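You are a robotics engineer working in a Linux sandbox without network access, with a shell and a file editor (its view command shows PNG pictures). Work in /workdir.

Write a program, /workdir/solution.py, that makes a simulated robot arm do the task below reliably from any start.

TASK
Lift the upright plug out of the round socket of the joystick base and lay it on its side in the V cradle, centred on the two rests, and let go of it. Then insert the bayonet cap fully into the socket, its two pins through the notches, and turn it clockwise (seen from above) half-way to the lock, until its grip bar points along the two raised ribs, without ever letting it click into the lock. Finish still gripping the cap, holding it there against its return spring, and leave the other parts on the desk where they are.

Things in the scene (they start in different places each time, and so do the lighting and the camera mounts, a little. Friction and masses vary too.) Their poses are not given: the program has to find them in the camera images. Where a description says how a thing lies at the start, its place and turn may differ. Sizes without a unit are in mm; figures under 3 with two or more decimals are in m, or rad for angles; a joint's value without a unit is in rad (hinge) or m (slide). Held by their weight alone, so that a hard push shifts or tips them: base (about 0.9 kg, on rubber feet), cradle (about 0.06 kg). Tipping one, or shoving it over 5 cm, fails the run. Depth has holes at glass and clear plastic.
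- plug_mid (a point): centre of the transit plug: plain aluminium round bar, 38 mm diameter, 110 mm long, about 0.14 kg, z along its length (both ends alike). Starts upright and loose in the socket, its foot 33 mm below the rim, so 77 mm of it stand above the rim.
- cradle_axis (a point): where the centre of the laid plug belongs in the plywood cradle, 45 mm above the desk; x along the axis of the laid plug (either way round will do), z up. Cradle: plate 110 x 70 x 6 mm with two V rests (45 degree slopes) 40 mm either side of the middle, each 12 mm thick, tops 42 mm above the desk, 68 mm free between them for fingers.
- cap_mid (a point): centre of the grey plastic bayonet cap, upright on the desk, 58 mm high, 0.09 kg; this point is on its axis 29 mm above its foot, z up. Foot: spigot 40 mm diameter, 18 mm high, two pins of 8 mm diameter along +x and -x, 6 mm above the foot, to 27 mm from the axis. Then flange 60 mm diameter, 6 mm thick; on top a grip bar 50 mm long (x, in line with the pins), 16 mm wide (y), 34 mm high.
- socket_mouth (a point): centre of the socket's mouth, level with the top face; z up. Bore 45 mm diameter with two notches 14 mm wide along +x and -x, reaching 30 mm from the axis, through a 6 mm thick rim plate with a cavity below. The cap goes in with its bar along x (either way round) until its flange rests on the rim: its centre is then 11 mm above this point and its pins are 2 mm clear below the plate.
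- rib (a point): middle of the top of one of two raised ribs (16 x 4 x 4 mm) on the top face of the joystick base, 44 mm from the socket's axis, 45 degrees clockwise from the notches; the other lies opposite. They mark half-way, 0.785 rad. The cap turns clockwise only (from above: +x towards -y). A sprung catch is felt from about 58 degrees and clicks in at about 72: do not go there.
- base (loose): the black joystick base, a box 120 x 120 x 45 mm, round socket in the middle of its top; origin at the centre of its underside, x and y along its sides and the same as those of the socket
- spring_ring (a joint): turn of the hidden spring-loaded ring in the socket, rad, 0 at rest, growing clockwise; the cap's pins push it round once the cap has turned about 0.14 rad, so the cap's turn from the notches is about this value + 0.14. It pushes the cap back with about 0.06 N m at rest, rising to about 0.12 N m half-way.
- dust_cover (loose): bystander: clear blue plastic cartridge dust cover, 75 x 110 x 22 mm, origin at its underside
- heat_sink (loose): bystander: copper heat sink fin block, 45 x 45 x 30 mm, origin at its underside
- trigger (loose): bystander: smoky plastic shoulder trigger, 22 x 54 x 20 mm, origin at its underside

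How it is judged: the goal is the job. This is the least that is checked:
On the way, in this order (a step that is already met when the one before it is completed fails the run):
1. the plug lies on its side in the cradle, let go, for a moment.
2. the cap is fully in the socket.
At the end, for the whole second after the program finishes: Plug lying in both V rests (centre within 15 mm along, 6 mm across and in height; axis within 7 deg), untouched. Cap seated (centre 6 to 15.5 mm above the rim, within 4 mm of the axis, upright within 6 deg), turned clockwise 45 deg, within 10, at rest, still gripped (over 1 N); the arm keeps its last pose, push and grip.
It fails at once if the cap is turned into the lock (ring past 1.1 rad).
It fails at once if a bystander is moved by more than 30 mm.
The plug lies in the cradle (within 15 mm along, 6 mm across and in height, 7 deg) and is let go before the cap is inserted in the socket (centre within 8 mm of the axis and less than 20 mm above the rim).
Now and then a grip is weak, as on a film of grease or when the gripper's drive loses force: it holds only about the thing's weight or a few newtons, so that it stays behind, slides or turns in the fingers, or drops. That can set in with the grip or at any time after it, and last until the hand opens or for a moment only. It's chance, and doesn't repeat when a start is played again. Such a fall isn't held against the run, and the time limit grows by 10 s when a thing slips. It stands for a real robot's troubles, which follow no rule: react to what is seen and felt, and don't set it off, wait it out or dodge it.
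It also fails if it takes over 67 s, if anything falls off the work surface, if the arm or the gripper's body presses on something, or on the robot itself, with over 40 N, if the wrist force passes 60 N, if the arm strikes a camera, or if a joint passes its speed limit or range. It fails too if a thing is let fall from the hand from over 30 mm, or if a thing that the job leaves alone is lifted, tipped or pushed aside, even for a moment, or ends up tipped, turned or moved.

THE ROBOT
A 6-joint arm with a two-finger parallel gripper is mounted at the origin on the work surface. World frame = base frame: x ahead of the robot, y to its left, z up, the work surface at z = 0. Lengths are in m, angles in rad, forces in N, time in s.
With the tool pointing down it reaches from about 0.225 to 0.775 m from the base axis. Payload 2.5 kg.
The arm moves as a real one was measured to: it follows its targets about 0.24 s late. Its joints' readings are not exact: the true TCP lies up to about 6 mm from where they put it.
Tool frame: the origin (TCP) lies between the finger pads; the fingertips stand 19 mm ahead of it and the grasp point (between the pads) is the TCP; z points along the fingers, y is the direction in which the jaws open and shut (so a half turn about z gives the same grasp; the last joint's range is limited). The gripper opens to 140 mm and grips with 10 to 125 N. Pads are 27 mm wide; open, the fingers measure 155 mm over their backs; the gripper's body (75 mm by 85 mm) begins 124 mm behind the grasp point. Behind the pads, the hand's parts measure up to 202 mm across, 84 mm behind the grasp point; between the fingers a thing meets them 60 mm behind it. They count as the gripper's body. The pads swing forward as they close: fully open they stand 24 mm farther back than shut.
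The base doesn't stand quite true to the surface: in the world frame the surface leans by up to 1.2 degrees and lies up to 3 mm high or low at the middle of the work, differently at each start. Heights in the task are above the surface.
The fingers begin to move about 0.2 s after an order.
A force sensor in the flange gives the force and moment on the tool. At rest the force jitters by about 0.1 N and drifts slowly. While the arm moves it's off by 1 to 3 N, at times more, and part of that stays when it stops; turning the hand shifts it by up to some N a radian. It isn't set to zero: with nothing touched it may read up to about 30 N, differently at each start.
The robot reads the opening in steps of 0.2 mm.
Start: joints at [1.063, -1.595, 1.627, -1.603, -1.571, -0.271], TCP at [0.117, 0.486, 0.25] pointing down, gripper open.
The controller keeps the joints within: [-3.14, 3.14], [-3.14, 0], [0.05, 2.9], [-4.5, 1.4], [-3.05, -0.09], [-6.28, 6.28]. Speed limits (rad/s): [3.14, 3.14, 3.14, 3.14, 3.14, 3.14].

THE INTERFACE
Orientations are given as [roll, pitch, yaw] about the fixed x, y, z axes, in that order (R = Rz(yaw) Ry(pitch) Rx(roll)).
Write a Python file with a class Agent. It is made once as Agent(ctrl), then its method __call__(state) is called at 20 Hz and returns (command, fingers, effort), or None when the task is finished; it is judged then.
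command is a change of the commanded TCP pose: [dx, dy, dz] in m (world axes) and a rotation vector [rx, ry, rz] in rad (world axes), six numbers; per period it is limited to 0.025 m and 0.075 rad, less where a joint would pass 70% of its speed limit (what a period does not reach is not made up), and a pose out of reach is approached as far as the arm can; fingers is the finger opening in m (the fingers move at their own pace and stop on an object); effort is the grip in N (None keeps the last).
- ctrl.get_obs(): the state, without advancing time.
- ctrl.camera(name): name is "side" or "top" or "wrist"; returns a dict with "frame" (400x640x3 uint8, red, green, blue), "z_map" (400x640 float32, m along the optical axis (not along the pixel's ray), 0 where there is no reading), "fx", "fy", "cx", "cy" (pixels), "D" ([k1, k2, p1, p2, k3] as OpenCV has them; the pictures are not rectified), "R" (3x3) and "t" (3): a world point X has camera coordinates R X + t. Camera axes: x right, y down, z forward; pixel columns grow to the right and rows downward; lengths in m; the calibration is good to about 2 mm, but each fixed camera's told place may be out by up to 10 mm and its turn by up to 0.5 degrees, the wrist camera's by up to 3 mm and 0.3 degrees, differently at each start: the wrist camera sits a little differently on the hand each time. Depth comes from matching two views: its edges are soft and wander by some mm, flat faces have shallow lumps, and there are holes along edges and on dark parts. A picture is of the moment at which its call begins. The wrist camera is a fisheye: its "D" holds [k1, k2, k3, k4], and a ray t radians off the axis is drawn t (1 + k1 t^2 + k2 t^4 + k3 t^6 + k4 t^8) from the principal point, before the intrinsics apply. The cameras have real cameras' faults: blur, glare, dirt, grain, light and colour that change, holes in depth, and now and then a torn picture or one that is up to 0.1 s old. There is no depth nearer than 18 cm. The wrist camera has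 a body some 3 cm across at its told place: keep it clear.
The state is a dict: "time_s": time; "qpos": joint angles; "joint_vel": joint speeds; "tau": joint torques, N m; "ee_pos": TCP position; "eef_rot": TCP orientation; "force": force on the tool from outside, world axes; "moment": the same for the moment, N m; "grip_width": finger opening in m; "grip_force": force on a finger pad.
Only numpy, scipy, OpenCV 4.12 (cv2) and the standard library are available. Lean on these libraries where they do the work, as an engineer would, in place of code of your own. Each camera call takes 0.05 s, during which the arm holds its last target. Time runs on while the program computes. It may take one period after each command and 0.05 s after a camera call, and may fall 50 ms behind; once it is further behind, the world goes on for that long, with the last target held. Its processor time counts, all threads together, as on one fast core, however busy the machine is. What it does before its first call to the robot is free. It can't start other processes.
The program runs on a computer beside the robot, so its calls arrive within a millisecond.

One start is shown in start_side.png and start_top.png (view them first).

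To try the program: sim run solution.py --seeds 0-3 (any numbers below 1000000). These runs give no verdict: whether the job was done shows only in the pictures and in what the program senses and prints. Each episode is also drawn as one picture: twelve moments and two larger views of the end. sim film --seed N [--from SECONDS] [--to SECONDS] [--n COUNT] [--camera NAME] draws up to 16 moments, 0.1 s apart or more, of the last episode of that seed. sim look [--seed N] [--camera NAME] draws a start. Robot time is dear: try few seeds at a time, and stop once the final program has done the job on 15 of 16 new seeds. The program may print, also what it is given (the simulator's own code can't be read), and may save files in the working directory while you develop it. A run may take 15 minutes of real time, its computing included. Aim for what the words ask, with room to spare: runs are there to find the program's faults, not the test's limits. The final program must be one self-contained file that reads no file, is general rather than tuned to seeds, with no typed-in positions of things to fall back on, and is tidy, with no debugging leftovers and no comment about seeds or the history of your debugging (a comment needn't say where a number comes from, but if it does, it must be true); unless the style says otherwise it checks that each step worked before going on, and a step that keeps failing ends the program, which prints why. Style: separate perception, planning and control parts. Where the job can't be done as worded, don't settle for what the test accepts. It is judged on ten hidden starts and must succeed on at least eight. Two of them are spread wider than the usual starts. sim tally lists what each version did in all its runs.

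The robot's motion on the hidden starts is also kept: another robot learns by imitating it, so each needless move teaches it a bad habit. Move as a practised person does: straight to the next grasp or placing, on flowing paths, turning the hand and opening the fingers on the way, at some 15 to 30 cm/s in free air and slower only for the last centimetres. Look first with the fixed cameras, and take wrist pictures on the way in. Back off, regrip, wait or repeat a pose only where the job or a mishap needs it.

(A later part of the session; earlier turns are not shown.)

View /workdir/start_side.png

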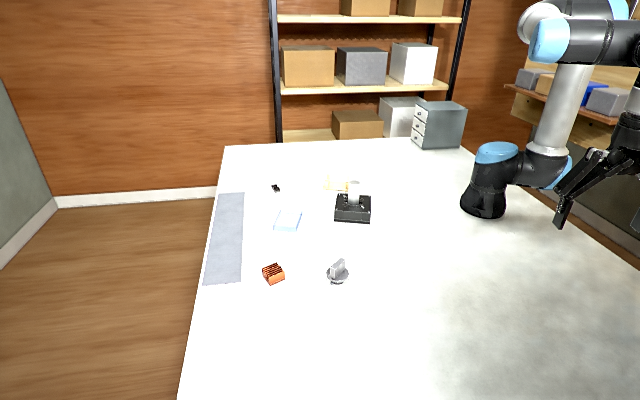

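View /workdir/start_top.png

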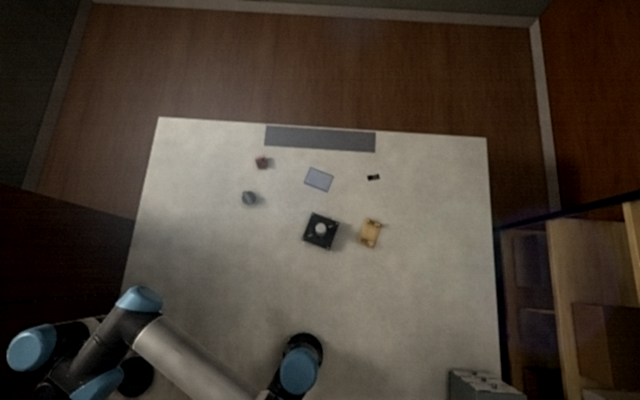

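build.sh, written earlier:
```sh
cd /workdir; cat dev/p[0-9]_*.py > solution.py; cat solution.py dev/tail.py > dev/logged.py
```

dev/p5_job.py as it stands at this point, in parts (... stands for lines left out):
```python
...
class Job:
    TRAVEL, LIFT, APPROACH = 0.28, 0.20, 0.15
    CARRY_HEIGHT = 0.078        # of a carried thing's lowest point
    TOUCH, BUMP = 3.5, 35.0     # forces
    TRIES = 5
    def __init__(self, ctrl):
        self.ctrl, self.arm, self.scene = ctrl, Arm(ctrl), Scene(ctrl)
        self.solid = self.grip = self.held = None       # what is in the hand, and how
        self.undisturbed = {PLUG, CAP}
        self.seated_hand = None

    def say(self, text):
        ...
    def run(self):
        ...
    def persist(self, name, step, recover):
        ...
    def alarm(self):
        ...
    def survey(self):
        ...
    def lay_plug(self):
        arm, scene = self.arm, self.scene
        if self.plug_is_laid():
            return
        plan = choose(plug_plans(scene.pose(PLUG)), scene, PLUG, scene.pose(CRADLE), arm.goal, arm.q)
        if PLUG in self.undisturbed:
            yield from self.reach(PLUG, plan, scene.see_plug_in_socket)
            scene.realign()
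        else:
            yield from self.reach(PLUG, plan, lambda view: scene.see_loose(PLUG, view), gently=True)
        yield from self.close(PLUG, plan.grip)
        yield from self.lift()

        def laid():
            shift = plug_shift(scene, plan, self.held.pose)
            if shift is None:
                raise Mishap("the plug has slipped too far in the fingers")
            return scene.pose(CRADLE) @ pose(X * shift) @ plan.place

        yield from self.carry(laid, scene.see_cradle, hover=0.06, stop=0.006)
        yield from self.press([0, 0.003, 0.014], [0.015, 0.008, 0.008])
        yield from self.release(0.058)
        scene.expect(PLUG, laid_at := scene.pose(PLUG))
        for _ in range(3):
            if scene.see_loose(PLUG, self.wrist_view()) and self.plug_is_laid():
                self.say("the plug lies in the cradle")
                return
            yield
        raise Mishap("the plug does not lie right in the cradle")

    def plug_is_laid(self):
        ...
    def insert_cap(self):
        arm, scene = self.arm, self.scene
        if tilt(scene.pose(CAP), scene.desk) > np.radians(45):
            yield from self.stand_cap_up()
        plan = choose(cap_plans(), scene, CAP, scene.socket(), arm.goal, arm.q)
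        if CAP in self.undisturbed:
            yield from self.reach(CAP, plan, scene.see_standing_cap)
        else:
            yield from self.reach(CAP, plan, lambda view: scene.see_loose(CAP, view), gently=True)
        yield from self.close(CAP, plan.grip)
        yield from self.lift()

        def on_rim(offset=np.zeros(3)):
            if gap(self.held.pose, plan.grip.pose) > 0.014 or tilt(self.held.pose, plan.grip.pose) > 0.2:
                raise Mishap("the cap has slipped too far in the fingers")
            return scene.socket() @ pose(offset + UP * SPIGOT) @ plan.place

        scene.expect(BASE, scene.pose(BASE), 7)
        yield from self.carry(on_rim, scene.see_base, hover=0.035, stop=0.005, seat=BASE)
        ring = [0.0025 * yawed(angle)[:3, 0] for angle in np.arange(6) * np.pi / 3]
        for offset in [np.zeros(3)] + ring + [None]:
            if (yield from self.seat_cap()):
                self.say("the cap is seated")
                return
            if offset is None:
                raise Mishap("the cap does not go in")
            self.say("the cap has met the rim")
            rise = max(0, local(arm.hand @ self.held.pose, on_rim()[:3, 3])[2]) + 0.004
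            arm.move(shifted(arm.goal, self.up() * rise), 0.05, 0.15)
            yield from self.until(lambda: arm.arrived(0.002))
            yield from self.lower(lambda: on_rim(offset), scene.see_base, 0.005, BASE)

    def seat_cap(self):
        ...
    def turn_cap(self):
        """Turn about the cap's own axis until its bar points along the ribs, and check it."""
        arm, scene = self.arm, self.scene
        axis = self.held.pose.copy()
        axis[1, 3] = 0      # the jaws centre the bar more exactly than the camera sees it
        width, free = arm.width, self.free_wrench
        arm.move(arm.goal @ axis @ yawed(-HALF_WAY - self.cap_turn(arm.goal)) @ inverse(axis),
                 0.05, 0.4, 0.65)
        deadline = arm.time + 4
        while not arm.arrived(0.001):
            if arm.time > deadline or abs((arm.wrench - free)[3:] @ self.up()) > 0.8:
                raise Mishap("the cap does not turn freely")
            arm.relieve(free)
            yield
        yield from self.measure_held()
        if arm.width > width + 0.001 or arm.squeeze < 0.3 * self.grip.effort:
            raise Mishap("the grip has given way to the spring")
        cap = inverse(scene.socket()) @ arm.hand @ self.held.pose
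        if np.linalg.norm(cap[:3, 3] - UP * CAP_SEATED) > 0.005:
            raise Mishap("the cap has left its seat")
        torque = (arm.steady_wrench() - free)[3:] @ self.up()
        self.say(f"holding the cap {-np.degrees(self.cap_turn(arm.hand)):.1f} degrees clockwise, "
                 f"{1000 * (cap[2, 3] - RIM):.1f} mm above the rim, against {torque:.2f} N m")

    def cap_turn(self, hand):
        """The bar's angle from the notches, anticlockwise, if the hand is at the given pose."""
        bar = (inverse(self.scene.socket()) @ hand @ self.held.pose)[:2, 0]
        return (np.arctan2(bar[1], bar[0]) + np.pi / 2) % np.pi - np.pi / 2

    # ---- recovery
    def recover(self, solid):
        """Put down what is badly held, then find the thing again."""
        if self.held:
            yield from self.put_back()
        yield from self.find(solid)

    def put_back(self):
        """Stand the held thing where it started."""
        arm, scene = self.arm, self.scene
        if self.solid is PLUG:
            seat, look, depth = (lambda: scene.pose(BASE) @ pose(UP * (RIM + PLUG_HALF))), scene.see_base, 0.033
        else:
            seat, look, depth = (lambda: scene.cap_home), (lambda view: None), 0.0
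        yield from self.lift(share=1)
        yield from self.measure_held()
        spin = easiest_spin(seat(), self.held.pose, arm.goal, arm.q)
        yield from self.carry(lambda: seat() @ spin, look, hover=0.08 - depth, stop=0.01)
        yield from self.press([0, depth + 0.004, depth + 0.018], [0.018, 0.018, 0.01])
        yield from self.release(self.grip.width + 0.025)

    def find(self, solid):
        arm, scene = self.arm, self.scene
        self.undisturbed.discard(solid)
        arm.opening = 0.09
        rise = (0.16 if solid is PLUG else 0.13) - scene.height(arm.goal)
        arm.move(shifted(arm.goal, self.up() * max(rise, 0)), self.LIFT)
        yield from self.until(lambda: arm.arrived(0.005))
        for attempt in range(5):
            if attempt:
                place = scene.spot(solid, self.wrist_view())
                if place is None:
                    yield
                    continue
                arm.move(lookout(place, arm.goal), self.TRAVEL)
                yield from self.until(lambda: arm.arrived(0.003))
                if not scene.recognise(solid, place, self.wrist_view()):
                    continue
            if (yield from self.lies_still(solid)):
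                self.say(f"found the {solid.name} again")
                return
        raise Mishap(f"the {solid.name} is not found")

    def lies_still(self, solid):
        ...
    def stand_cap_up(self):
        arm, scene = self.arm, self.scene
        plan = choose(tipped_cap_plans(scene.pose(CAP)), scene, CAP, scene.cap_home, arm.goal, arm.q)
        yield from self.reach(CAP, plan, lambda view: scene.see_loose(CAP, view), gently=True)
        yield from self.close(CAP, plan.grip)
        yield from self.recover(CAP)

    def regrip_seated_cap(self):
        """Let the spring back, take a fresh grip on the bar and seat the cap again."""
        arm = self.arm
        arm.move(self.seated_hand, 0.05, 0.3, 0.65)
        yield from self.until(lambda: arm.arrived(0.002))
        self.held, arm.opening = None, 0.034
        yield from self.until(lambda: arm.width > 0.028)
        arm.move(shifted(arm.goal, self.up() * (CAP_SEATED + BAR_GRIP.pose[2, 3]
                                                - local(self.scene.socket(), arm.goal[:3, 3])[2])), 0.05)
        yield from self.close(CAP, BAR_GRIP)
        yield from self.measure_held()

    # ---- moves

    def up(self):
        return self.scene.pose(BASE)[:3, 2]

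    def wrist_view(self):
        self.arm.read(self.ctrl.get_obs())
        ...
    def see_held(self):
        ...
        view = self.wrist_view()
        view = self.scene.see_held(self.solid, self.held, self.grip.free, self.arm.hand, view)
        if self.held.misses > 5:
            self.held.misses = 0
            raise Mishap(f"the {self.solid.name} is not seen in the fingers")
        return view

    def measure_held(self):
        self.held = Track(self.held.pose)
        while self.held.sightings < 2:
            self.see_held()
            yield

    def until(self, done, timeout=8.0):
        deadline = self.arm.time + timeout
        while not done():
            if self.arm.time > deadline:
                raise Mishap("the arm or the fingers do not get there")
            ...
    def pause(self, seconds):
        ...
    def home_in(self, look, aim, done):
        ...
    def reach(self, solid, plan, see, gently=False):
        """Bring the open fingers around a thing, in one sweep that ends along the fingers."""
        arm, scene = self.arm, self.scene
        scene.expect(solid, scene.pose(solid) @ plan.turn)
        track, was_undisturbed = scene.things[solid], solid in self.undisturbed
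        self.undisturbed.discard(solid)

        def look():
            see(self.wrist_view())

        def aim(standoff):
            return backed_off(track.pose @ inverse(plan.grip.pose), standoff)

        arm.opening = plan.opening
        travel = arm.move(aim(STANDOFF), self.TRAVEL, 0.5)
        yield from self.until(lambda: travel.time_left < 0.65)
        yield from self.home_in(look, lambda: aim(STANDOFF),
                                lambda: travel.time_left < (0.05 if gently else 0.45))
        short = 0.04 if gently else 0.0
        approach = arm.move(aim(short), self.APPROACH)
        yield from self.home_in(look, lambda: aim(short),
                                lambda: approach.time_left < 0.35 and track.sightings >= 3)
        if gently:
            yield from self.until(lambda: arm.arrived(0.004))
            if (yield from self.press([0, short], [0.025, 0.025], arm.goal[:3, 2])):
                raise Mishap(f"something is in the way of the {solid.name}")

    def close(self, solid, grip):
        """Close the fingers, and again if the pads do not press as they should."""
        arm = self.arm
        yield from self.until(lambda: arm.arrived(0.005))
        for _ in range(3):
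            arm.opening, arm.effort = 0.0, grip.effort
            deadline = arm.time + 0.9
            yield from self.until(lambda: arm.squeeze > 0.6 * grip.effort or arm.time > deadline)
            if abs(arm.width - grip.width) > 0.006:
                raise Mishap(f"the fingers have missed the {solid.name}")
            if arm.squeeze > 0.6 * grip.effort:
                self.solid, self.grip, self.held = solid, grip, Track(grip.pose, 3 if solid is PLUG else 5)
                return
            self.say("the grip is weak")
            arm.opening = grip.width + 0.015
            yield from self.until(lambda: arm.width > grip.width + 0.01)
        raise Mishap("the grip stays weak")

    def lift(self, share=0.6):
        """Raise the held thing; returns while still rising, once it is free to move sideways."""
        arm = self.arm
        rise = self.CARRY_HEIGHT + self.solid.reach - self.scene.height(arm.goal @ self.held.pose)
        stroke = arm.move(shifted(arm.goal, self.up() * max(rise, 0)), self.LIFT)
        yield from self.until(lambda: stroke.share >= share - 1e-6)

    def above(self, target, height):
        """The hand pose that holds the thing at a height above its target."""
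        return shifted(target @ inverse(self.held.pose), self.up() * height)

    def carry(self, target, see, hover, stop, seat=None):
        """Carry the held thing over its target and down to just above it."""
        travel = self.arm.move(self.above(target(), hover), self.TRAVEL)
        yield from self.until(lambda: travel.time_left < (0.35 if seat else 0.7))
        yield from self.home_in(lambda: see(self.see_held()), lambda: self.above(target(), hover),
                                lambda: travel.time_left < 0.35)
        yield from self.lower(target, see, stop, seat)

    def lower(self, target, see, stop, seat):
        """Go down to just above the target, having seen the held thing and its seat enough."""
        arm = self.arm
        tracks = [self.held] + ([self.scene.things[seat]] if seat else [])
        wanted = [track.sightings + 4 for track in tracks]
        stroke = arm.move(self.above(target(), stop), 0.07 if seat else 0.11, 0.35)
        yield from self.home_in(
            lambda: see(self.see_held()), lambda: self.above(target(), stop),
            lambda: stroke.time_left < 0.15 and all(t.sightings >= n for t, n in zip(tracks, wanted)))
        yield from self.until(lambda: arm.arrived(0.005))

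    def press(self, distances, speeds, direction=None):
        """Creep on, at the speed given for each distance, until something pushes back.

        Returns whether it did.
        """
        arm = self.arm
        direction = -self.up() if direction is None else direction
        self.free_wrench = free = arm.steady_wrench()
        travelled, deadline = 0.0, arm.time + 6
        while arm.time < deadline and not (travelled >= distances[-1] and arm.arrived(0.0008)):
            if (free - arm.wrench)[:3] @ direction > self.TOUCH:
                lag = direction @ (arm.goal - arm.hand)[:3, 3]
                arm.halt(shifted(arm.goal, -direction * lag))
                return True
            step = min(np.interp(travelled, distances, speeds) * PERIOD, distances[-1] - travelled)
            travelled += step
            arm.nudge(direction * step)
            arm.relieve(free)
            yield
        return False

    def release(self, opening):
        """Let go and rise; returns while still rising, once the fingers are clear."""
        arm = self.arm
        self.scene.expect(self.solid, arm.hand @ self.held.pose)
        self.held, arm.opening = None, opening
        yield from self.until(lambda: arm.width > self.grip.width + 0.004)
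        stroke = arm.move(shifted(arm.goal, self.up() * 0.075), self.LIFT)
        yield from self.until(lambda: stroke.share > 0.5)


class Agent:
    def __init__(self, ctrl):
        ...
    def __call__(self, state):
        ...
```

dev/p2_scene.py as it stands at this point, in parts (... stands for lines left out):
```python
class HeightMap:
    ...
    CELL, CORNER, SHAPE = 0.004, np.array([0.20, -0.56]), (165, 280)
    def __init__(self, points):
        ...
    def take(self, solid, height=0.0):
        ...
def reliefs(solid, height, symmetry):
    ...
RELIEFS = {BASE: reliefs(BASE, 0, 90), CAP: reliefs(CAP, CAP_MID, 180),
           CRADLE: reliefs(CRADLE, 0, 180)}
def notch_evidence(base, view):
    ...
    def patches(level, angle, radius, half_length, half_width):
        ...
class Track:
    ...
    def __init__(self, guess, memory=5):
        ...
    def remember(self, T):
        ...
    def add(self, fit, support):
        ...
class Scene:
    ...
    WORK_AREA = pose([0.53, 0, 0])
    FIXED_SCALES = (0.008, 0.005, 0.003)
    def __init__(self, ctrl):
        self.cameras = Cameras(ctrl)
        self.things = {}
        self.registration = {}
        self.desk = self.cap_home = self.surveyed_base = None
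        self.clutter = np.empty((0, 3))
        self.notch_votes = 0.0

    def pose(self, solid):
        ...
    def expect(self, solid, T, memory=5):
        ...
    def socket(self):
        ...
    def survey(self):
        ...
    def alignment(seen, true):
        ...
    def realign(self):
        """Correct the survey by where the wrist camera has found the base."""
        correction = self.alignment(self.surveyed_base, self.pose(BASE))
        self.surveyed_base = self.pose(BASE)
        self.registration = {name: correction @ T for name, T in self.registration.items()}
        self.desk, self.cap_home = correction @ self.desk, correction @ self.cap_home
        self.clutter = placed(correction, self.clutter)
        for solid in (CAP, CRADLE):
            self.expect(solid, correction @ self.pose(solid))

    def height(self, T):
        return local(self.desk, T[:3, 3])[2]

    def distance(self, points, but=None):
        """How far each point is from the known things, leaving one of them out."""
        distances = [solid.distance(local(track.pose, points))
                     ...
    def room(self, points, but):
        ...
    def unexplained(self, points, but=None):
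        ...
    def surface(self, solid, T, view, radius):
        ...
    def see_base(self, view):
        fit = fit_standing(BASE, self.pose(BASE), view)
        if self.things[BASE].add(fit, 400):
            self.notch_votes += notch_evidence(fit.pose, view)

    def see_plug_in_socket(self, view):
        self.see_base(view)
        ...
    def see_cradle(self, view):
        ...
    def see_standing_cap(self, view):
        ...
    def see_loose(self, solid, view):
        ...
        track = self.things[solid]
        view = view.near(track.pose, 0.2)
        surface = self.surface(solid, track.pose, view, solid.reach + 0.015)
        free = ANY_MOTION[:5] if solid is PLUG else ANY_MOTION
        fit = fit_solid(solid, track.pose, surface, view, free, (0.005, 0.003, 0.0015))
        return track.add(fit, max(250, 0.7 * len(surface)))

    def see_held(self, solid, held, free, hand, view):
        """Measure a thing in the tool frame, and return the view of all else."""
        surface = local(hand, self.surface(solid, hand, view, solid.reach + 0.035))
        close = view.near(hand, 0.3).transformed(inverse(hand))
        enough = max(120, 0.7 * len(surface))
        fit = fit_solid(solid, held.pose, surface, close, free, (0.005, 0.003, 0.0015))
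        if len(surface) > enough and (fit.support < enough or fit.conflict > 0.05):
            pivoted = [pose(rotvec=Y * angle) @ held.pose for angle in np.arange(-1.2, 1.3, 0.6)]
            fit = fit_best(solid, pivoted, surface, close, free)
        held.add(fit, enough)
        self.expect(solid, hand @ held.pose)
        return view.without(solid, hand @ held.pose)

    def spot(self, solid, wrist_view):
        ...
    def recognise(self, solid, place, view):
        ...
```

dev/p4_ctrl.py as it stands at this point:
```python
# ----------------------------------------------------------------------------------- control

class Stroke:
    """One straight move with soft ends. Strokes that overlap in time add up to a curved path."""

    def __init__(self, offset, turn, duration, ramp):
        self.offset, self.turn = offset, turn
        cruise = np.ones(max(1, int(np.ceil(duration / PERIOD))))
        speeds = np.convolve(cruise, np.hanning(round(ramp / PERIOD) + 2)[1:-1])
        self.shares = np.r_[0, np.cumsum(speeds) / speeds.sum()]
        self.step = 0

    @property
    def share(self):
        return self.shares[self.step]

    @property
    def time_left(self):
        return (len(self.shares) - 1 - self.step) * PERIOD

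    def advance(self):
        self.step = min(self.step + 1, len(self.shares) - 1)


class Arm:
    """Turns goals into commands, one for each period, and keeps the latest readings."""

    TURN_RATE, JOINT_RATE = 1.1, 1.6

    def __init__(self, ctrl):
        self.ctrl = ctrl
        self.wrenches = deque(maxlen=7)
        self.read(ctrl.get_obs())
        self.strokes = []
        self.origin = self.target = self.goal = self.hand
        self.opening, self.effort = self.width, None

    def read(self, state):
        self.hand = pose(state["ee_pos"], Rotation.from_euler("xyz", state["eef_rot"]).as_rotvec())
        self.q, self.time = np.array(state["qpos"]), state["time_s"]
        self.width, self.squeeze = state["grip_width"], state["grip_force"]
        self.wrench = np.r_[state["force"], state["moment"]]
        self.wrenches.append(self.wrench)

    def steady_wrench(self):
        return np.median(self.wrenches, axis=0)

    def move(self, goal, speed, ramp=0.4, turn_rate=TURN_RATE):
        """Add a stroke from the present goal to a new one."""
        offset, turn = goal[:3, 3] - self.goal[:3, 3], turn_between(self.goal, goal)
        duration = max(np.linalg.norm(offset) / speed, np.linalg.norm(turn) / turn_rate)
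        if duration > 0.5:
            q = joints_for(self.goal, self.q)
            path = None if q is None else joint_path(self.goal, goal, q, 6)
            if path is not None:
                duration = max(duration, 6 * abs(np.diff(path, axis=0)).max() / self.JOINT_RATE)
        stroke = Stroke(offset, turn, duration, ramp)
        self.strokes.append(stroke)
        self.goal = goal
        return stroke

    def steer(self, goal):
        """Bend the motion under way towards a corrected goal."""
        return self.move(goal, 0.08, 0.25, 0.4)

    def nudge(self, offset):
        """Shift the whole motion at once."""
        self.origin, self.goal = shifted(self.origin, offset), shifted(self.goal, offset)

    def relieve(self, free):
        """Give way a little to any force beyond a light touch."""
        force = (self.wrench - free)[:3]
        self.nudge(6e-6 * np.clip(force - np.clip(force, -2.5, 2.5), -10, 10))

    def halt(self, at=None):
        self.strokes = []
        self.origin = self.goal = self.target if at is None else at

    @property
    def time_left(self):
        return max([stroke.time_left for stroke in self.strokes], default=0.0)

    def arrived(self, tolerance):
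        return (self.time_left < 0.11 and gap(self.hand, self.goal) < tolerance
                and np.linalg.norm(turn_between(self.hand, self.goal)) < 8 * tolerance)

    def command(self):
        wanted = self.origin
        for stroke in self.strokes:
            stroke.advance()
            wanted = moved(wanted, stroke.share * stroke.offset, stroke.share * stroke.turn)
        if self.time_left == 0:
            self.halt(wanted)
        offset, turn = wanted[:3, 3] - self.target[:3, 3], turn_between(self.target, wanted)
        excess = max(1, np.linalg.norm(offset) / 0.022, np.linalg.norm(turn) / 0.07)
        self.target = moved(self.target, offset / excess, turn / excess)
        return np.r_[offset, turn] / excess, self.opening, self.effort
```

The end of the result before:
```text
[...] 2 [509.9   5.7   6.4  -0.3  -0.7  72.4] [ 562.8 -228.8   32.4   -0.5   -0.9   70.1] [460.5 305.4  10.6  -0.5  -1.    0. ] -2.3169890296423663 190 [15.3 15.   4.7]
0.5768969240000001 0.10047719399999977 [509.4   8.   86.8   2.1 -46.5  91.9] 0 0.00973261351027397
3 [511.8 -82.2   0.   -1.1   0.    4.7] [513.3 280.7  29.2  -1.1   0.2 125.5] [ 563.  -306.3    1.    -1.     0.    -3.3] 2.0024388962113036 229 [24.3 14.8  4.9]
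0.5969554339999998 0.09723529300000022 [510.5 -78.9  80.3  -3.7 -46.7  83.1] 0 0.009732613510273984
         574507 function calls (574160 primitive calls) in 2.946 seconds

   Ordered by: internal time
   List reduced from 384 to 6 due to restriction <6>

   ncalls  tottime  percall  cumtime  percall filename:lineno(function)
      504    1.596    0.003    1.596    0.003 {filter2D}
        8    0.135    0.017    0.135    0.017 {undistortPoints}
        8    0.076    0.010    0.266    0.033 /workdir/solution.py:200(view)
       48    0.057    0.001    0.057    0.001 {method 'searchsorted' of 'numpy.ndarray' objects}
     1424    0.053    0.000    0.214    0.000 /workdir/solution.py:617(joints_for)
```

```bash
cd /workdir; python3 - <<'E'
s=open('dev/p5_job.py').read()
s=s.replace("""            yield from self.reach(PLUG, plan, scene.see_plug_in_socket)
            scene.realign()
        else:
            yield from self.reach(PLUG, plan, lambda view: scene.see_loose(PLUG, view), gently=True)
""","""            yield from self.reach(PLUG, plan, scene.see_plug_in_socket)
        else:
            yield from self.reach(PLUG, plan, scene.see_loose_plug, gently=True)
""")
s=s.replace("        scene.expect(PLUG, laid_at := scene.pose(PLUG))\n","")
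s=s.replace("track, was_undisturbed = scene.things[solid], solid in self.undisturbed","track = scene.things[solid]")
s=s.replace("        self.seated_hand = None\n","        self.seated_hand = self.free_wrench = None\n")
open('dev/p5_job.py','w').write(s)
s=open('dev/p2_scene.py').read()
s=s.replace("        self.surveyed_base = self.pose(BASE)\n","        self.surveyed_base = None\n")
s=s.replace("""            self.notch_votes += notch_evidence(fit.pose, view)
""","""            self.notch_votes += notch_evidence(fit.pose, view)
        if self.surveyed_base is not None and self.things[BASE].sightings >= 5:
            self.realign()
""")
s=s.replace("""    def see_held(self""","""    def see_loose_plug(self, view):
        \"\"\"Measure the plug, and the base and cradle too, which it may have knocked.\"\"\"
        self.see_loose(PLUG, view)
        view = view.without(PLUG, self.pose(PLUG))
        for solid, see in ((BASE, self.see_base), (CRADLE, self.see_cradle)):
            if gap(self.pose(solid), self.pose(PLUG)) < 0.15:
                see(view)

    def see_held(self""")
open('dev/p2_scene.py','w').write(s)
E
sh dev/build.sh; sim run dev/logged.py --seeds 4-7
```

```text
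seed 4: ran (23.3 s, 0.65 s of it while the program computed)
  peaks (forces smoothed over 0.04 s; joint_speed as a share of its limit): {'wrist_N': 11.51, 'joint_speed': 0.34}
  printed:
     10.9 s  the plug lies in the cradle
     19.6 s  the cap is seated
     21.7 s  holding the cap 44.9 degrees clockwise, 11.5 mm above the rim, against 0.17 N m
    /workdir/data/r_6569
seed 5: ran (22.03 s, 0.48 s of it while the program computed)
  peaks (forces smoothed over 0.04 s; joint_speed as a share of its limit): {'wrist_N': 14.75, 'joint_speed': 0.34}
  printed:
      9.8 s  the plug lies in the cradle
     18.3 s  the cap is seated
     20.4 s  holding the cap 44.9 degrees clockwise, 11.6 mm above the rim, against 0.43 N m
    /workdir/data/r_747
seed 6: ran (28.34 s, 0.49 s of it while the program computed)
  peaks (forces smoothed over 0.04 s; joint_speed as a share of its limit): {'wrist_N': 14.14, 'joint_speed': 0.2}
  printed:
     10.2 s  the plug lies in the cradle
     15.1 s  trying to insert the cap: the cap has slipped out of the fingers
     15.8 s  found the cap again
     24.6 s  the cap is seated
     26.7 s  holding the cap 44.9 degrees clockwise, 11.1 mm above the rim, against 0.28 N m
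    /workdir/data/r_2160
seed 7: ran (21.97 s, 0.57 s of it while the program computed)
  peaks (forces smoothed over 0.04 s; joint_speed as a share of its limit): {'wrist_N': 17.89, 'joint_speed': 0.28}
  printed:
     10.1 s  the plug lies in the cradle
     18.3 s  the cap is seated
     20.4 s  holding the cap 44.9 degrees clockwise, 11.4 mm above the rim, against 0.12 N m
    /workdir/data/r_1455
seed 4 drawn, picture: /workdir/pics/film_14_4.png
seed 5 drawn, picture: /workdir/pics/film_14_5.png
seed 6 drawn, picture: /workdir/pics/film_14_6.png
seed 7 drawn, picture: /workdir/pics/film_14_7.png
4 run
```

```bash
cd /workdir; python3 dev/lg.py log 747 17.6 21 | cut -c1-140 | awk 'NR%2'; python3 dev/lg.py fits 747 14 21; python3 dev/lg.py log 2160 14.1 15.4; python3 dev/lg.py log 2160 24 27 | awk 'NR%4==0'; python3 dev/lg.py plot 2160
```

View /workdir/pics/b.png

```text
17.62 [508.6 105.8  85.3] [ 0.1  0.  -3.6] yaw 171.0 [ -1.5 -11.9  -2.3] mz -0.258 w 13.6 g 59.8 cpu 0
17.73 [508.6 105.8  83.7] [ 0.1  0.  -2.6] yaw 171.0 [ -1.1 -12.1  -1.8] mz -0.236 w 13.6 g 59.8 cpu 0
17.82 [508.7 105.8  82.7] [ 0.1  0.1 -2.2] yaw 171.0 [ -1.9 -12.5  -1.7] mz -0.245 w 13.6 g 59.8 cpu 0
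17.93 [508.8 105.7  81.9] [-0.   0.2 -1.9] yaw 171.0 [ -0.4 -13.4  -1.2] mz -0.217 w 13.6 g 59.9 cpu 0
18.02 [508.8 105.6  81.2] [-0.1  0.3 -1.9] yaw 171.0 [ -0.2 -13.6  -0.8] mz -0.223 w 13.6 g 59.9 cpu 0
18.12 [508.8 105.5  80.6] [-0.1  0.4  0. ] yaw 171.0 [ -2.1 -15.3   2.8] mz -0.220 w 13.6 g 60.3 cpu 42
18.32 [509.2 105.4  80.4] [-0.5  0.5  0.2] yaw 171.0 [ -2.6 -15.5   5.7] mz -0.241 w 13.6 g 60.6 cpu 0
18.43 [509.2 105.4  80.5] [-0.4  0.4  0.1] yaw 171.0 [ -0.1 -15.    1.2] mz -0.268 w 13.6 g 60.1 cpu 1
18.52 [509.1 105.4  80.6] [-0.4  0.4  0. ] yaw 170.9 [  0.6 -14.9  -0.8] mz -0.254 w 13.6 g 59.9 cpu 1
18.62 [509.  105.4  80.6] [-0.3  0.4  0. ] yaw 170.4 [ -1.1 -14.7  -0.8] mz -0.243 w 13.6 g 59.9 cpu 0
18.73 [508.8 105.4  80.6] [-0.1  0.4 -0. ] yaw 169.0 [ -1.2 -15.1   0.2] mz -0.168 w 13.6 g 60.0 cpu 0
18.82 [508.8 105.4  80.6] [-0.1  0.4 -0. ] yaw 166.6 [ -1.8 -14.6   0. ] mz -0.169 w 13.6 g 59.9 cpu 0
18.93 [508.7 105.4  80.6] [-0.1  0.3 -0. ] yaw 163.7 [ -1.7 -13.9   0. ] mz -0.154 w 13.6 g 59.9 cpu 0
19.02 [508.7 105.3  80.6] [-0.1  0.3 -0. ] yaw 160.4 [ -2.1 -14.1  -0.6] mz -0.084 w 13.6 g 59.9 cpu 0
19.12 [508.7 105.4  80.6] [-0.1  0.3 -0. ] yaw 156.9 [ -1.5 -13.3  -1.3] mz -0.031 w 13.6 g 59.9 cpu 0
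19.23 [508.7 105.4  80.6] [-0.1  0.2 -0. ] yaw 153.4 [ -1.4 -12.4  -1.2] mz -0.015 w 13.6 g 59.9 cpu 0
19.32 [508.7 105.4  80.6] [-0.1  0.2 -0. ] yaw 149.8 [ -0.6 -11.8  -1.7] mz 0.034 w 13.6 g 59.8 cpu 0
19.43 [508.7 105.4  80.6] [-0.1  0.1 -0. ] yaw 146.2 [ -0.6 -12.3  -0.8] mz 0.062 w 13.6 g 59.8 cpu 0
19.52 [508.7 105.4  80.6] [-0.2  0.1 -0. ] yaw 142.6 [ -0.  -12.   -2.4] mz 0.099 w 13.6 g 59.8 cpu 0
19.62 [508.7 105.4  80.6] [-0.2  0.1 -0. ] yaw 139.1 [ 0.5 -9.2 -2.4] mz 0.145 w 13.6 g 59.8 cpu 0
19.73 [508.7 105.4  80.6] [-0.2  0.  -0. ] yaw 135.5 [ 0.7 -9.4 -1.2] mz 0.161 w 13.6 g 59.7 cpu 0
19.82 [508.7 105.4  80.7] [-0.2  0.  -0.1] yaw 132.1 [ 0.5 -9.7 -2.5] mz 0.149 w 13.6 g 59.7 cpu 0
19.93 [508.8 105.4  80.7] [-0.2  0.  -0.1] yaw 129.5 [ 1.1 -9.7 -2.2] mz 0.183 w 13.6 g 59.7 cpu 0
20.02 [508.7 105.5  80.7] [-0.2  0.  -0.1] yaw 127.8 [ 0.9 -9.  -1.3] mz 0.190 w 13.6 g 59.7 cpu 0
20.12 [508.7 105.5  80.7] [-0.2  0.  -0.1] yaw 126.8 [ 0.3 -8.4 -2.1] mz 0.177 w 13.6 g 59.7 cpu 1
20.23 [508.7 105.5  80.7] [-0.2  0.  -0.1] yaw 126.4 [ 0.9 -8.6 -1.7] mz 0.189 w 13.6 g 59.7 cpu 56
20.43 [508.7 105.5  80.7] [-0.2  0.  -0.1] yaw 126.1 [ 0.3 -8.9 -1.9] mz 0.174 w 13.6 g 59.7 cpu 0
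15.18 ['base'] [508.2 106.5   3.1  -0.4  -0.7  81. ] 1435 0.00 
15.32 ['base'] [508.8 108.    3.4  -0.5  -0.7  81.6] 1299 0.00 
15.47 ['base'] [509.4 107.7   3.4  -0.4  -0.7  80.9] 1351 0.00 
15.62 ['base'] [509.1 107.4   3.6  -0.5  -0.7  80.8] 1628 0.00 
15.78 ['base'] [509.  107.3   3.6  -0.4  -0.7  81.2] 1741 0.00 
15.93 ['base'] [508.9 106.7   3.6  -0.4  -0.7  81. ] 1826 0.00 
16.07 ['base'] [508.8 107.    3.6  -0.4  -0.7  81.1] 1883 0.00 
15.18 ['held'] [ 0.1  0.3 20.5  0.4  0.   0. ] 420 0.00 
15.32 ['held'] [ 0.4  0.4 20.5  0.   0.   0. ] 429 0.00 
15.47 ['held'] [ 0.3  0.1 20.5  0.5  0.   0. ] 397 0.00 
15.62 ['held'] [ 0.4  0.4 20.4  0.8  0.   0. ] 422 0.00 
15.78 ['held'] [ 0.4  0.  20.5  0.2  0.   0. ] 388 0.00 
15.93 ['held'] [ 0.3  0.6 20.4  0.3  0.   0. ] 418 0.00 
16.07 ['held'] [ 0.3  0.5 20.4  0.8  0.   0. ] 430 0.00 
18.12 ['held'] [ 0.5  0.8 20.5  0.5  0.   0. ] 464 0.00 
18.23 ['held'] [ 0.2  1.2 20.4  0.9  0.   0. ] 392 0.00 
20.23 ['held'] [ 0.2  1.3 20.7  0.2  0.   0. ] 413 0.00 
20.32 ['held'] [ 0.2  1.4 20.4  0.3  0.   0. ] 410 0.00 
14.14 [569.6 333.   65.2] [ 0.   0.  -5.9] yaw 50.1 [-0.4  4.6  1.1] mz 0.026 w 60.0 g 0.0 cpu 0
14.19 [569.7 333.   63.4] [ 0.   0.  -4.1] yaw 50.1 [-0.3  5.4  0.4] mz 0.018 w 60.0 g 0.0 cpu 0
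14.24 [569.6 333.   62.1] [ 0.   0.  -2.7] yaw 50.2 [-0.3  4.8  1.1] mz 0.011 w 60.0 g 0.0 cpu 0
14.29 [569.6 333.   61.2] [ 0.   0.  -1.8] yaw 50.2 [-0.2  5.2  1.3] mz 0.033 w 60.0 g 0.0 cpu 0
14.34 [569.6 333.   60.6] [ 0.   0.  -1.2] yaw 50.2 [0.3 5.8 1.4] mz 0.037 w 60.0 g 0.0 cpu 0
14.39 [569.6 333.   60.2] [ 0.   0.  -0.8] yaw 50.2 [0.  5.4 1.2] mz 0.029 w 60.0 g 0.0 cpu 1
14.44 [569.6 333.   59.9] [ 0.   0.  -0.5] yaw 50.2 [-0.4  5.7  0.9] mz 0.024 w 50.1 g 0.0 cpu 0
14.49 [569.6 333.   59.7] [ 0.   0.  -0.4] yaw 50.2 [-0.1  5.2  1.9] mz 0.015 w 37.7 g 0.0 cpu 0
14.54 [569.6 333.   59.6] [ 0.   0.  -0.2] yaw 50.2 [-0.5  5.2  1.2] mz 0.014 w 25.1 g 0.0 cpu 0
14.59 [569.7 333.   59.6] [-0.  0.  0.] yaw 50.2 [-2.1  4.6 10.7] mz 0.004 w 13.6 g 50.8 cpu 0
14.64 [569.8 333.   59.8] [-0.2 -0.   1. ] yaw 50.2 [-1.2  4.9  5.5] mz 0.001 w 13.4 g 61.5 cpu 0
14.69 [569.8 333.   59.8] [-0.1 -0.   3.8] yaw 50.2 [-1.3  4.9  5.2] mz 0.004 w 13.4 g 61.4 cpu 0
14.74 [569.8 333.   59.8] [-0.1 -0.   8.6] yaw 50.2 [-0.7  5.3  3. ] mz 0.009 w 13.4 g 61.2 cpu 0
14.79 [569.7 333.   59.9] [ 0.2  0.  15.5] yaw 50.2 [-0.8  5.6  0.7] mz 0.018 w 13.4 g 60.9 cpu 1
14.84 [569.5 332.9  60.6] [ 0.5  0.1 23.4] yaw 50.2 [-0.7  5.3 -0.4] mz 0.013 w 13.4 g 60.9 cpu 0
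14.89 [569.5 332.9  62.4] [ 0.6  0.1 31.2] yaw 50.2 [-0.6  5.9 -0.2] mz 0.030 w 15.5 g 12.6 cpu 0
14.94 [569.5 332.9  65.4] [ 0.7  0.1 37.9] yaw 50.2 [-0.7  5.6 -0.8] mz 0.016 w 15.7 g 8.2 cpu 0
14.99 [569.6 332.9  69.8] [ 0.7  0.1 43.2] yaw 50.2 [-0.1  4.4 -0.8] mz 0.033 w 15.7 g 6.8 cpu 0
15.04 [569.8 333.   75.6] [ 0.6 -0.3 46.9] yaw 50.2 [-1.1  4.2 -0.4] mz 0.004 w 15.7 g 6.0 cpu 2
15.09 [570.  333.   82.5] [ 0.3 -1.8 48.6] yaw 50.2 [-0.6  4.8 -0. ] mz 0.011 w 15.7 g 4.6 cpu 1
15.14 [570.3 333.1  90.3] [ 0.1 -1.9 41. ] yaw 50.2 [0.6 5.3 0.6] mz 0.021 w 2.9 g 0.0 cpu 0
15.19 [570.5 333.   98.7] [-0.2 -1.8 33.4] yaw 50.1 [0.5 5.7 0.1] mz 0.036 w 0.2 g 0.0 cpu 0
15.24 [570.7 332.7 106.9] [-0.4 -1.6 26.5] yaw 50.1 [-0.2  5.8  0.9] mz 0.022 w 0.0 g 0.0 cpu 0
15.29 [570.9 332.4 114. ] [-0.5 -1.2 21.2] yaw 50.0 [-0.3  4.6  1.4] mz 0.027 w 0.0 g 0.0 cpu 0
15.34 [570.9 332.1 119.5] [-0.4 -0.9 17.5] yaw 49.9 [-0.2  4.6  1.9] mz 0.018 w 0.0 g 0.0 cpu 0
15.39 [570.8 331.9 123.7] [-0.3 -0.7 14.6] yaw 49.9 [0.1 5.5 0.2] mz 0.027 w 10.0 g 0.0 cpu 0
24.19 [534.6  99.   87.6] [ 0.  -0.1 -1.8] yaw -4.7 [ 1.1 -0.2  1.2] mz 0.057 w 13.4 g 61.0 cpu 0
24.39 [534.6  99.   86.3] [ 0.  -0.1 -1.7] yaw -4.7 [ 1.5 -0.7  1.4] mz 0.077 w 13.4 g 61.0 cpu 0
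24.69 [534.9  99.   86.1] [-0.3 -0.1  0.1] yaw -4.7 [-0.6 -0.6  7.5] mz 0.074 w 13.4 g 61.8 cpu 0
24.89 [534.8  99.1  86.2] [-0.1 -0.1  0. ] yaw -5.0 [ 2.  -0.3  2. ] mz 0.098 w 13.4 g 61.1 cpu 0
25.09 [534.7  99.1  86.2] [ 0. -0.  0.] yaw -7.8 [2.1 0.9 1.3] mz 0.081 w 13.4 g 61.0 cpu 0
25.29 [534.7  99.3  86.3] [ 0.1 -0.  -0. ] yaw -13.7 [1.  0.5 2. ] mz 0.131 w 13.4 g 61.0 cpu 0
25.49 [534.7  99.4  86.3] [ 0.1 -0.1 -0. ] yaw -20.6 [ 0.3 -1.4  0.9] mz 0.186 w 13.4 g 61.0 cpu 1
25.69 [534.8  99.6  86.3] [ 0.1 -0.1 -0. ] yaw -27.7 [ 0.  -1.1  1.3] mz 0.200 w 13.4 g 61.0 cpu 0
25.89 [534.9  99.7  86.3] [ 0.1 -0.1 -0. ] yaw -34.9 [-0.6 -1.7  0.9] mz 0.259 w 13.4 g 61.0 cpu 0
26.09 [535.   99.9  86.3] [ 0.  -0.2 -0. ] yaw -42.0 [-1.1 -2.8  1.1] mz 0.281 w 13.4 g 61.0 cpu 0
26.29 [535.  100.   86.3] [-0.  -0.3 -0. ] yaw -47.3 [-1.2 -3.   1.1] mz 0.326 w 13.4 g 61.0 cpu 0
26.49 [535.  100.   86.3] [-0.  -0.3 -0. ] yaw -49.2 [-1.6 -2.4  1.1] mz 0.299 w 13.4 g 61.0 cpu 0
```

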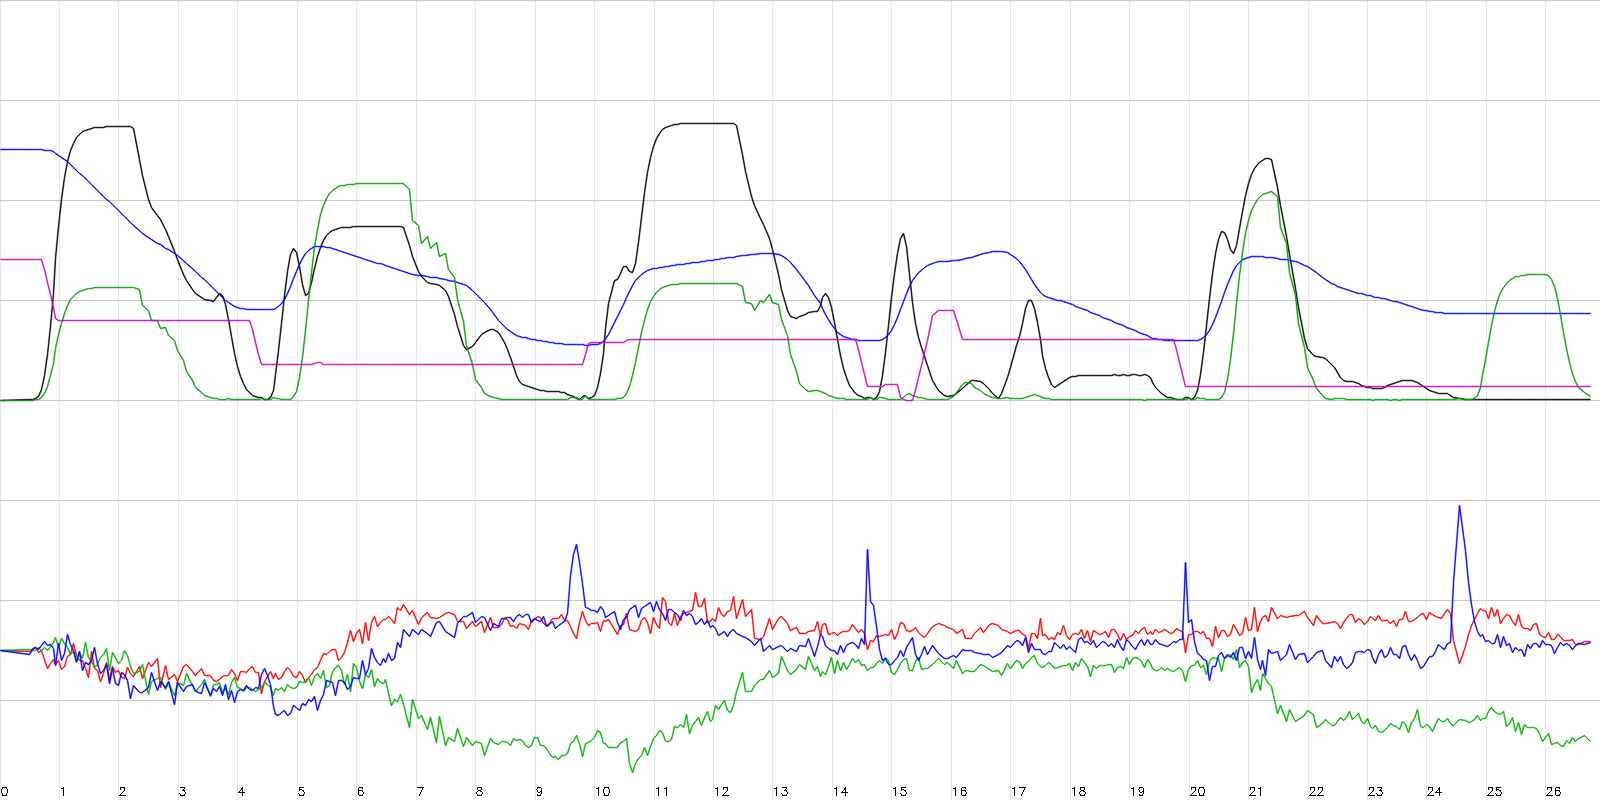

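```bash
cd /workdir; python3 dev/lg.py log 2160 5.0 5.8 | cut -c1-150; python3 dev/lg.py fits 2160 6 9 | grep held; python3 - <<'E'
s=open('dev/p4_ctrl.py').read()
s=s.replace('''    def relieve(self, free):
        """Give way a little to any force beyond a light touch."""''','''    def relieve(self, free, allowed):
        """Give way a little to any force that is further than allowed from the free reading."""''').replace("np.clip(force, -2.5, 2.5)","np.clip(force, -allowed, allowed)")
open('dev/p4_ctrl.py','w').write(s)

s=open('dev/p5_job.py').read()
s=s.replace("        self.undisturbed = {PLUG, CAP}\n","").replace("        self.undisturbed.discard(solid)\n","")
s=s.replace("""        if PLUG in self.undisturbed:
""","""        if scene.stands_at(PLUG, scene.pose(BASE) @ pose(UP * PLUG_IN_SOCKET), 0.005):
""").replace("""        if CAP in self.undisturbed:
""","""        if scene.stands_at(CAP, scene.cap_home, 0.02):
""")
s=s.replace("""        yield from self.close(PLUG, plan.grip)
        yield from self.lift()
""","""        yield from self.take(PLUG, plan.grip)
""").replace("""        yield from self.close(CAP, plan.grip)
        yield from self.lift()
""","""        yield from self.take(CAP, plan.grip)
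""").replace("""        yield from self.close(CAP, plan.grip)
        yield from self.recover(CAP)""","""        yield from self.take(CAP, plan.grip)
        yield from self.recover(CAP)""")
a=s.index("    def close(self"); b=s.index("    def above(self")
s=s[:a]+'''    def close(self, solid, grip):
        """Close the fingers on a thing. Returns whether the pads press as they should."""
        arm = self.arm
        yield from self.until(lambda: arm.arrived(0.005))
        arm.opening, arm.effort = 0.0, grip.effort
        deadline = arm.time + 0.9
        yield from self.until(lambda: arm.squeeze > 0.6 * grip.effort or arm.time > deadline)
        if abs(arm.width - grip.width) > 0.007:
            raise Mishap(f"the fingers have missed the {solid.name}")
        self.solid, self.grip = solid, grip
        self.held = Track(grip.pose, 3 if solid is PLUG else 5)
        return not self.grip_is_weak()

    def grip_is_weak(self):
        return self.arm.squeeze < 0.3 * self.grip.effort

    def let_go(self, margin):
        self.scene.expect(self.solid, self.arm.hand @ self.held.pose)
        self.held, self.arm.opening = None, self.grip.width + margin
        yield from self.until(lambda: self.arm.width > self.grip.width + 0.004)

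    def take(self, solid, grip):
        """Grip and lift; grip afresh if the pads go slack before the thing is well off its seat.

        Returns while still rising, once the thing is free to move sideways.
        """
        arm = self.arm
        start = arm.goal
        for _ in range(3):
            if (yield from self.close(solid, grip)):
                stroke = self.lift()
                yield from self.until(lambda: stroke.share > 0.6 or (
                    self.grip_is_weak() and gap(arm.hand, start) < 0.008))
                if stroke.share > 0.6:
                    return
                arm.halt(arm.hand)
            self.say("the grip has gone weak")
            yield from self.let_go(0.02)
            arm.move(start, 0.08, 0.2)
        raise Mishap("the grip stays weak")

    def lift(self):
        arm = self.arm
        rise = self.CARRY_HEIGHT + self.solid.reach - self.scene.height(arm.goal @ self.held.pose)
        return arm.move(shifted(arm.goal, self.up() * max(rise, 0)), self.LIFT)

'''+s[b:]
s=s.replace("""        yield from self.lift(share=1)
""","""        self.lift()
        yield from self.until(lambda: arm.arrived(0.02))
""")
a=s.index("    def release(self"); b=s.index("class Agent")
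s=s[:a]+'''    def release(self):
        """Let go and rise; returns while still rising, once the fingers are clear."""
        yield from self.let_go(0.02)
        stroke = self.arm.move(shifted(self.arm.goal, self.up() * 0.075), self.LIFT)
        yield from self.until(lambda: stroke.share > 0.5)


'''+s[b:]
s=s.replace("self.release(0.058)","self.release()").replace("self.release(self.grip.width + 0.025)","self.release()")
s=s.replace("arm.relieve(free)\n            yield\n        return False","arm.relieve(free, 2.5)\n            yield\n        return False")
a=s.index("        width, free = arm.width"); b=s.index("    def cap_turn")
s=s[:a]+'''        width = arm.width
        arm.move(arm.goal @ axis @ yawed(-HALF_WAY - self.cap_turn(arm.goal)) @ inverse(axis),
                 0.05, 0.4, 0.65)
        deadline = arm.time + 4
        while not arm.arrived(0.002):
            if arm.time > deadline:
                raise Mishap("the cap does not turn")
            arm.relieve(self.free_wrench, 5.0)      # the reading itself shifts as the hand turns
            yield
        scene.expect(BASE, scene.pose(BASE))
        yield from self.measure_held(scene.see_base, 3)
        if self.grip_is_weak() or arm.width > width + 0.003:
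            raise Mishap("the grip has given way to the spring")
        cap = inverse(scene.socket()) @ arm.hand @ self.held.pose
        turn = -self.cap_turn(arm.hand)
        if np.linalg.norm(cap[:3, 3] - UP * CAP_SEATED) > 0.006 or abs(turn - HALF_WAY) > 0.1:
            raise Mishap("the cap is not seated along the ribs")
        self.say(f"holding the cap turned {np.degrees(turn):.1f} degrees clockwise, "
                 f"its centre {1000 * (cap[2, 3] - RIM):.1f} mm above the rim")

'''+s[b:]
s=s.replace('''    def measure_held(self):
        self.held = Track(self.held.pose)
        while self.held.sightings < 2:
            self.see_held()
            yield
''','''    def measure_held(self, see=lambda view: None, pictures=2):
        self.held = Track(self.held.pose)
        while self.held.sightings < pictures:
            see(self.see_held())
            yield
''')
a=s.index("        self.held, arm.opening = None, 0.034"); b=s.index("    # ---- moves")
s=s[:a]+'''        if self.held:
            yield from self.let_go(0.018)
        slid = CAP_SEATED + BAR_GRIP.pose[2, 3] - local(self.scene.socket(), arm.goal[:3, 3])[2]
        arm.move(shifted(arm.goal, self.up() * slid), 0.05)
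        if not (yield from self.close(CAP, BAR_GRIP)):
            raise Mishap("the grip is weak")
        yield from self.measure_held()

'''+s[b:]
s=s.replace('"""Let the spring back, take a fresh grip on the bar and seat the cap again."""','"""Let the spring back and take a fresh grip on the bar."""')
s=s.replace("(0.16 if solid is PLUG else 0.13)","(0.16 if solid is PLUG else 0.14)")
open('dev/p5_job.py','w').write(s)

s=open('dev/p2_scene.py').read()
s=s.replace('''    def height(self, T):''','''    def stands_at(self, solid, T, tolerance):
        return gap(self.pose(solid), T) < tolerance and abs(self.pose(solid)[:3, 2] @ T[:3, 2]) > 0.998

    def height(self, T):''')
open('dev/p2_scene.py','w').write(s)
E
cat > dev/fault.py <<'E'

_F={}
def FAULT(a,st,r):
    j=a.job; t=st['time_s']
    if 'rng' not in _F: _F['rng']=np.random.default_rng(int(abs(st['force'][0])*1000)+SALT)
    for key,solid,trig,lo,hi,dur,slack in FAULTS:
        if key not in _F and j.held and j.solid is solid and trig(j): _F[key]=t+_F['rng'].uniform(lo,hi); print('  fault',key,'at %.2f'%_F[key])
        if key in _F and _F[key]<=t<_F[key]+dur and r[1]==0: r=(r[0],j.grip.width+slack,r[2])
    return r
E
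cat > dev/mk.sh <<'E'
cd /workdir; sh dev/build.sh; (cat dev/logged.py; echo "SALT=${2:-0}; T=lambda j:True; FAULTS=$1"; cat dev/fault.py) > dev/faulty.py
E
sh dev/mk.sh "[('plugdrop',PLUG,T,0.9,2.4,.3,.01),('capdrop',CAP,T,0.6,1.3,.3,.01)]"; sim run dev/faulty.py --seeds 8-11
```

```text
5.04 [538.6 104.9 135.8] [  4.5 -20.3  21.7] yaw 104.5 [-4.3  3.5 -5.4] mz -0.058 w 35.8 g 41.3 cpu 0
5.09 [539.1 103.3 141.8] [  5.9 -27.   14.7] yaw 103.6 [-4.7  3.5 -4.7] mz -0.050 w 35.8 g 41.3 cpu 0
5.14 [539.7 100.6 146.5] [  7.2 -32.7   9.1] yaw 102.0 [-5.4  3.5 -4.9] mz -0.096 w 35.8 g 41.3 cpu 0
5.19 [540.6  96.8 149.9] [  8.2 -37.3   4.8] yaw 99.8 [-4.9  3.9 -4.3] mz -0.064 w 35.8 g 41.3 cpu 0
5.24 [541.7  91.7 152. ] [  9.  -40.7   1.8] yaw 97.0 [-4.7  3.2 -4.5] mz -0.054 w 35.8 g 41.3 cpu 0
5.29 [543.   85.7 153.2] [  9.6 -43.1  -0.4] yaw 93.9 [-4.1  4.  -4. ] mz -0.065 w 37.0 g 18.9 cpu 0
5.34 [544.4  79.  153.7] [ 10.1 -44.7  -1.8] yaw 90.5 [-3.9  4.4 -5.4] mz -0.057 w 37.2 g 12.6 cpu 0
5.39 [546.   71.7 153.7] [ 10.4 -45.9  -2.8] yaw 86.9 [-3.2  3.8 -4.4] mz -0.032 w 37.3 g 12.1 cpu 0
5.44 [547.7  64.  153.4] [ 10.6 -46.7  -3.4] yaw 83.4 [-2.6  4.6 -3.8] mz -0.048 w 35.4 g 46.4 cpu 0
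5.49 [549.5  56.1 152.9] [ 10.8 -47.2  -3.9] yaw 80.0 [-2.6  2.9 -2.4] mz -0.039 w 35.4 g 46.4 cpu 0
5.54 [551.3  48.  152.2] [ 10.9 -47.5  -4.1] yaw 76.6 [-2.3  3.1 -2.5] mz -0.037 w 35.4 g 46.4 cpu 0
5.59 [553.1  39.9 151.4] [ 11.  -47.8  -4.3] yaw 73.4 [-2.1  4.5 -2.6] mz -0.005 w 35.4 g 46.4 cpu 0
5.64 [554.9  31.6 150.5] [ 11.1 -47.9  -4.4] yaw 70.3 [-2.1  5.  -3.9] mz 0.003 w 35.4 g 46.4 cpu 0
5.69 [556.8  23.3 149.6] [ 11.1 -48.   -4.4] yaw 67.4 [-3.2  5.1 -2.4] mz -0.003 w 35.4 g 46.4 cpu 0
5.74 [558.7  15.  148.7] [ 11.1 -48.1  -4.4] yaw 64.6 [-2.9  4.6 -2.4] mz -0.019 w 35.4 g 46.4 cpu 0
5.79 [560.5   6.6 147.8] [ 11.2 -48.2  -4.4] yaw 61.9 [-2.4  3.2 -2.6] mz -0.001 w 35.4 g 46.4 cpu 0
6.79 ['held'] [ 13.4   1.1  13.7 -47.3   0.  180. ] 1765 0.00 
6.94 ['held'] [ 13.1   1.2  13.6 -47.3   0.  180. ] 1775 0.00 
7.09 ['held'] [ 13.4   1.3  13.8 -47.3   0.  180. ] 1795 0.00 
7.24 ['held'] [ 13.4   1.3  13.8 -47.3   0.  180. ] 1793 0.00 
7.39 ['held'] [ 13.4   1.3  13.8 -47.3   0.  180. ] 1787 0.00 
7.54 ['held'] [ 13.1   1.3  13.6 -47.3   0.  180. ] 1803 0.00 
7.69 ['held'] [ 13.3   1.1  13.8 -47.3   0.  180. ] 1780 0.00 
7.84 ['held'] [ 12.8   1.3  13.4 -47.3   0.  180. ] 1786 0.00 
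7.99 ['held'] [ 13.    1.3  13.5 -47.2   0.  180. ] 1781 0.00 
8.14 ['held'] [ 13.5   1.3  13.9 -47.3   0.  180. ] 1791 0.00 
8.29 ['held'] [ 13.3   1.4  13.7 -47.2   0.  180. ] 1783 0.00 
seed 8: ran (12.76 s, 0.61 s of it while the program computed)
  peaks (forces smoothed over 0.04 s; joint_speed as a share of its limit): {'wrist_N': 3.4, 'joint_speed': 0.43}
  printed:
      fault plugdrop at 6.40
      7.1 s  trying to lay the plug: the plug has slipped out of the fingers
      9.7 s  found the plug again
      9.7 s  trying to lay the plug: there is no way to grip the plug
     10.2 s  found the plug again
     10.2 s  trying to lay the plug: there is no way to grip the plug
     10.7 s  found the plug again
     10.7 s  trying to lay the plug: there is no way to grip the plug
     11.2 s  found the plug again
     11.2 s  trying to lay the plug: there is no way to grip the plug
     11.2 s  stopping: could not lay the plug in 5 tries
    /workdir/data/r_302
seed 9: ran (33.54 s, 0.94 s of it while the program computed)
  peaks (forces smoothed over 0.04 s; joint_speed as a share of its limit): {'wrist_N': 14.87, 'joint_speed': 0.31}
  printed:
      fault plugdrop at 6.58
      7.5 s  trying to lay the plug: the plug has slipped out of the fingers
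     10.0 s  found the plug again
     18.5 s  the plug lies in the cradle
      fault capdrop at 23.82
     23.1 s  the grip has gone weak
     24.1 s  the grip has gone weak
     29.8 s  the cap is seated
     31.9 s  holding the cap turned 44.4 degrees clockwise, its centre 11.5 mm above the rim
    /workdir/data/r_2447
seed 10: ran (27.71 s, 2.41 s of it while the program computed)
  peaks (forces smoothed over 0.04 s; joint_speed as a share of its limit): {'wrist_N': 4.05, 'joint_speed': 0.31}
  printed:
      fault plugdrop at 6.47
      7.2 s  trying to lay the plug: the plug has slipped out of the fingers
     11.8 s  trying to lay the plug: the plug is not found
     16.3 s  trying to lay the plug: the plug is not found
     20.7 s  trying to lay the plug: the plug is not found
     25.9 s  trying to lay the plug: the plug is not found
     25.9 s  stopping: could not lay the plug in 5 tries
    /workdir/data/r_2030
seed 11: ran (12.18 s, 0.63 s of it while the program computed)
  peaks (forces smoothed over 0.04 s; joint_speed as a share of its limit): {'wrist_N': 3.25, 'joint_speed': 0.42}
  printed:
      fault plugdrop at 6.07
      6.7 s  trying to lay the plug: the plug has slipped out of the fingers
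      9.2 s  found the plug again
      9.2 s  trying to lay the plug: there is no way to grip the plug
      9.7 s  found the plug again
      9.7 s  trying to lay the plug: there is no way to grip the plug
     10.2 s  found the plug again
     10.2 s  trying to lay the plug: there is no way to grip the plug
     10.7 s  found the plug again
     10.7 s  trying to lay the plug: there is no way to grip the plug
     10.7 s  stopping: could not lay the plug in 5 tries
    /workdir/data/r_3945
seed 8 drawn, picture: /workdir/pics/film_18_8.png
seed 9 drawn, picture: /workdir/pics/film_18_9.png
seed 10 drawn, picture: /workdir/pics/film_18_10.png
seed 11 drawn, picture: /workdir/pics/film_18_11.png
4 run
```

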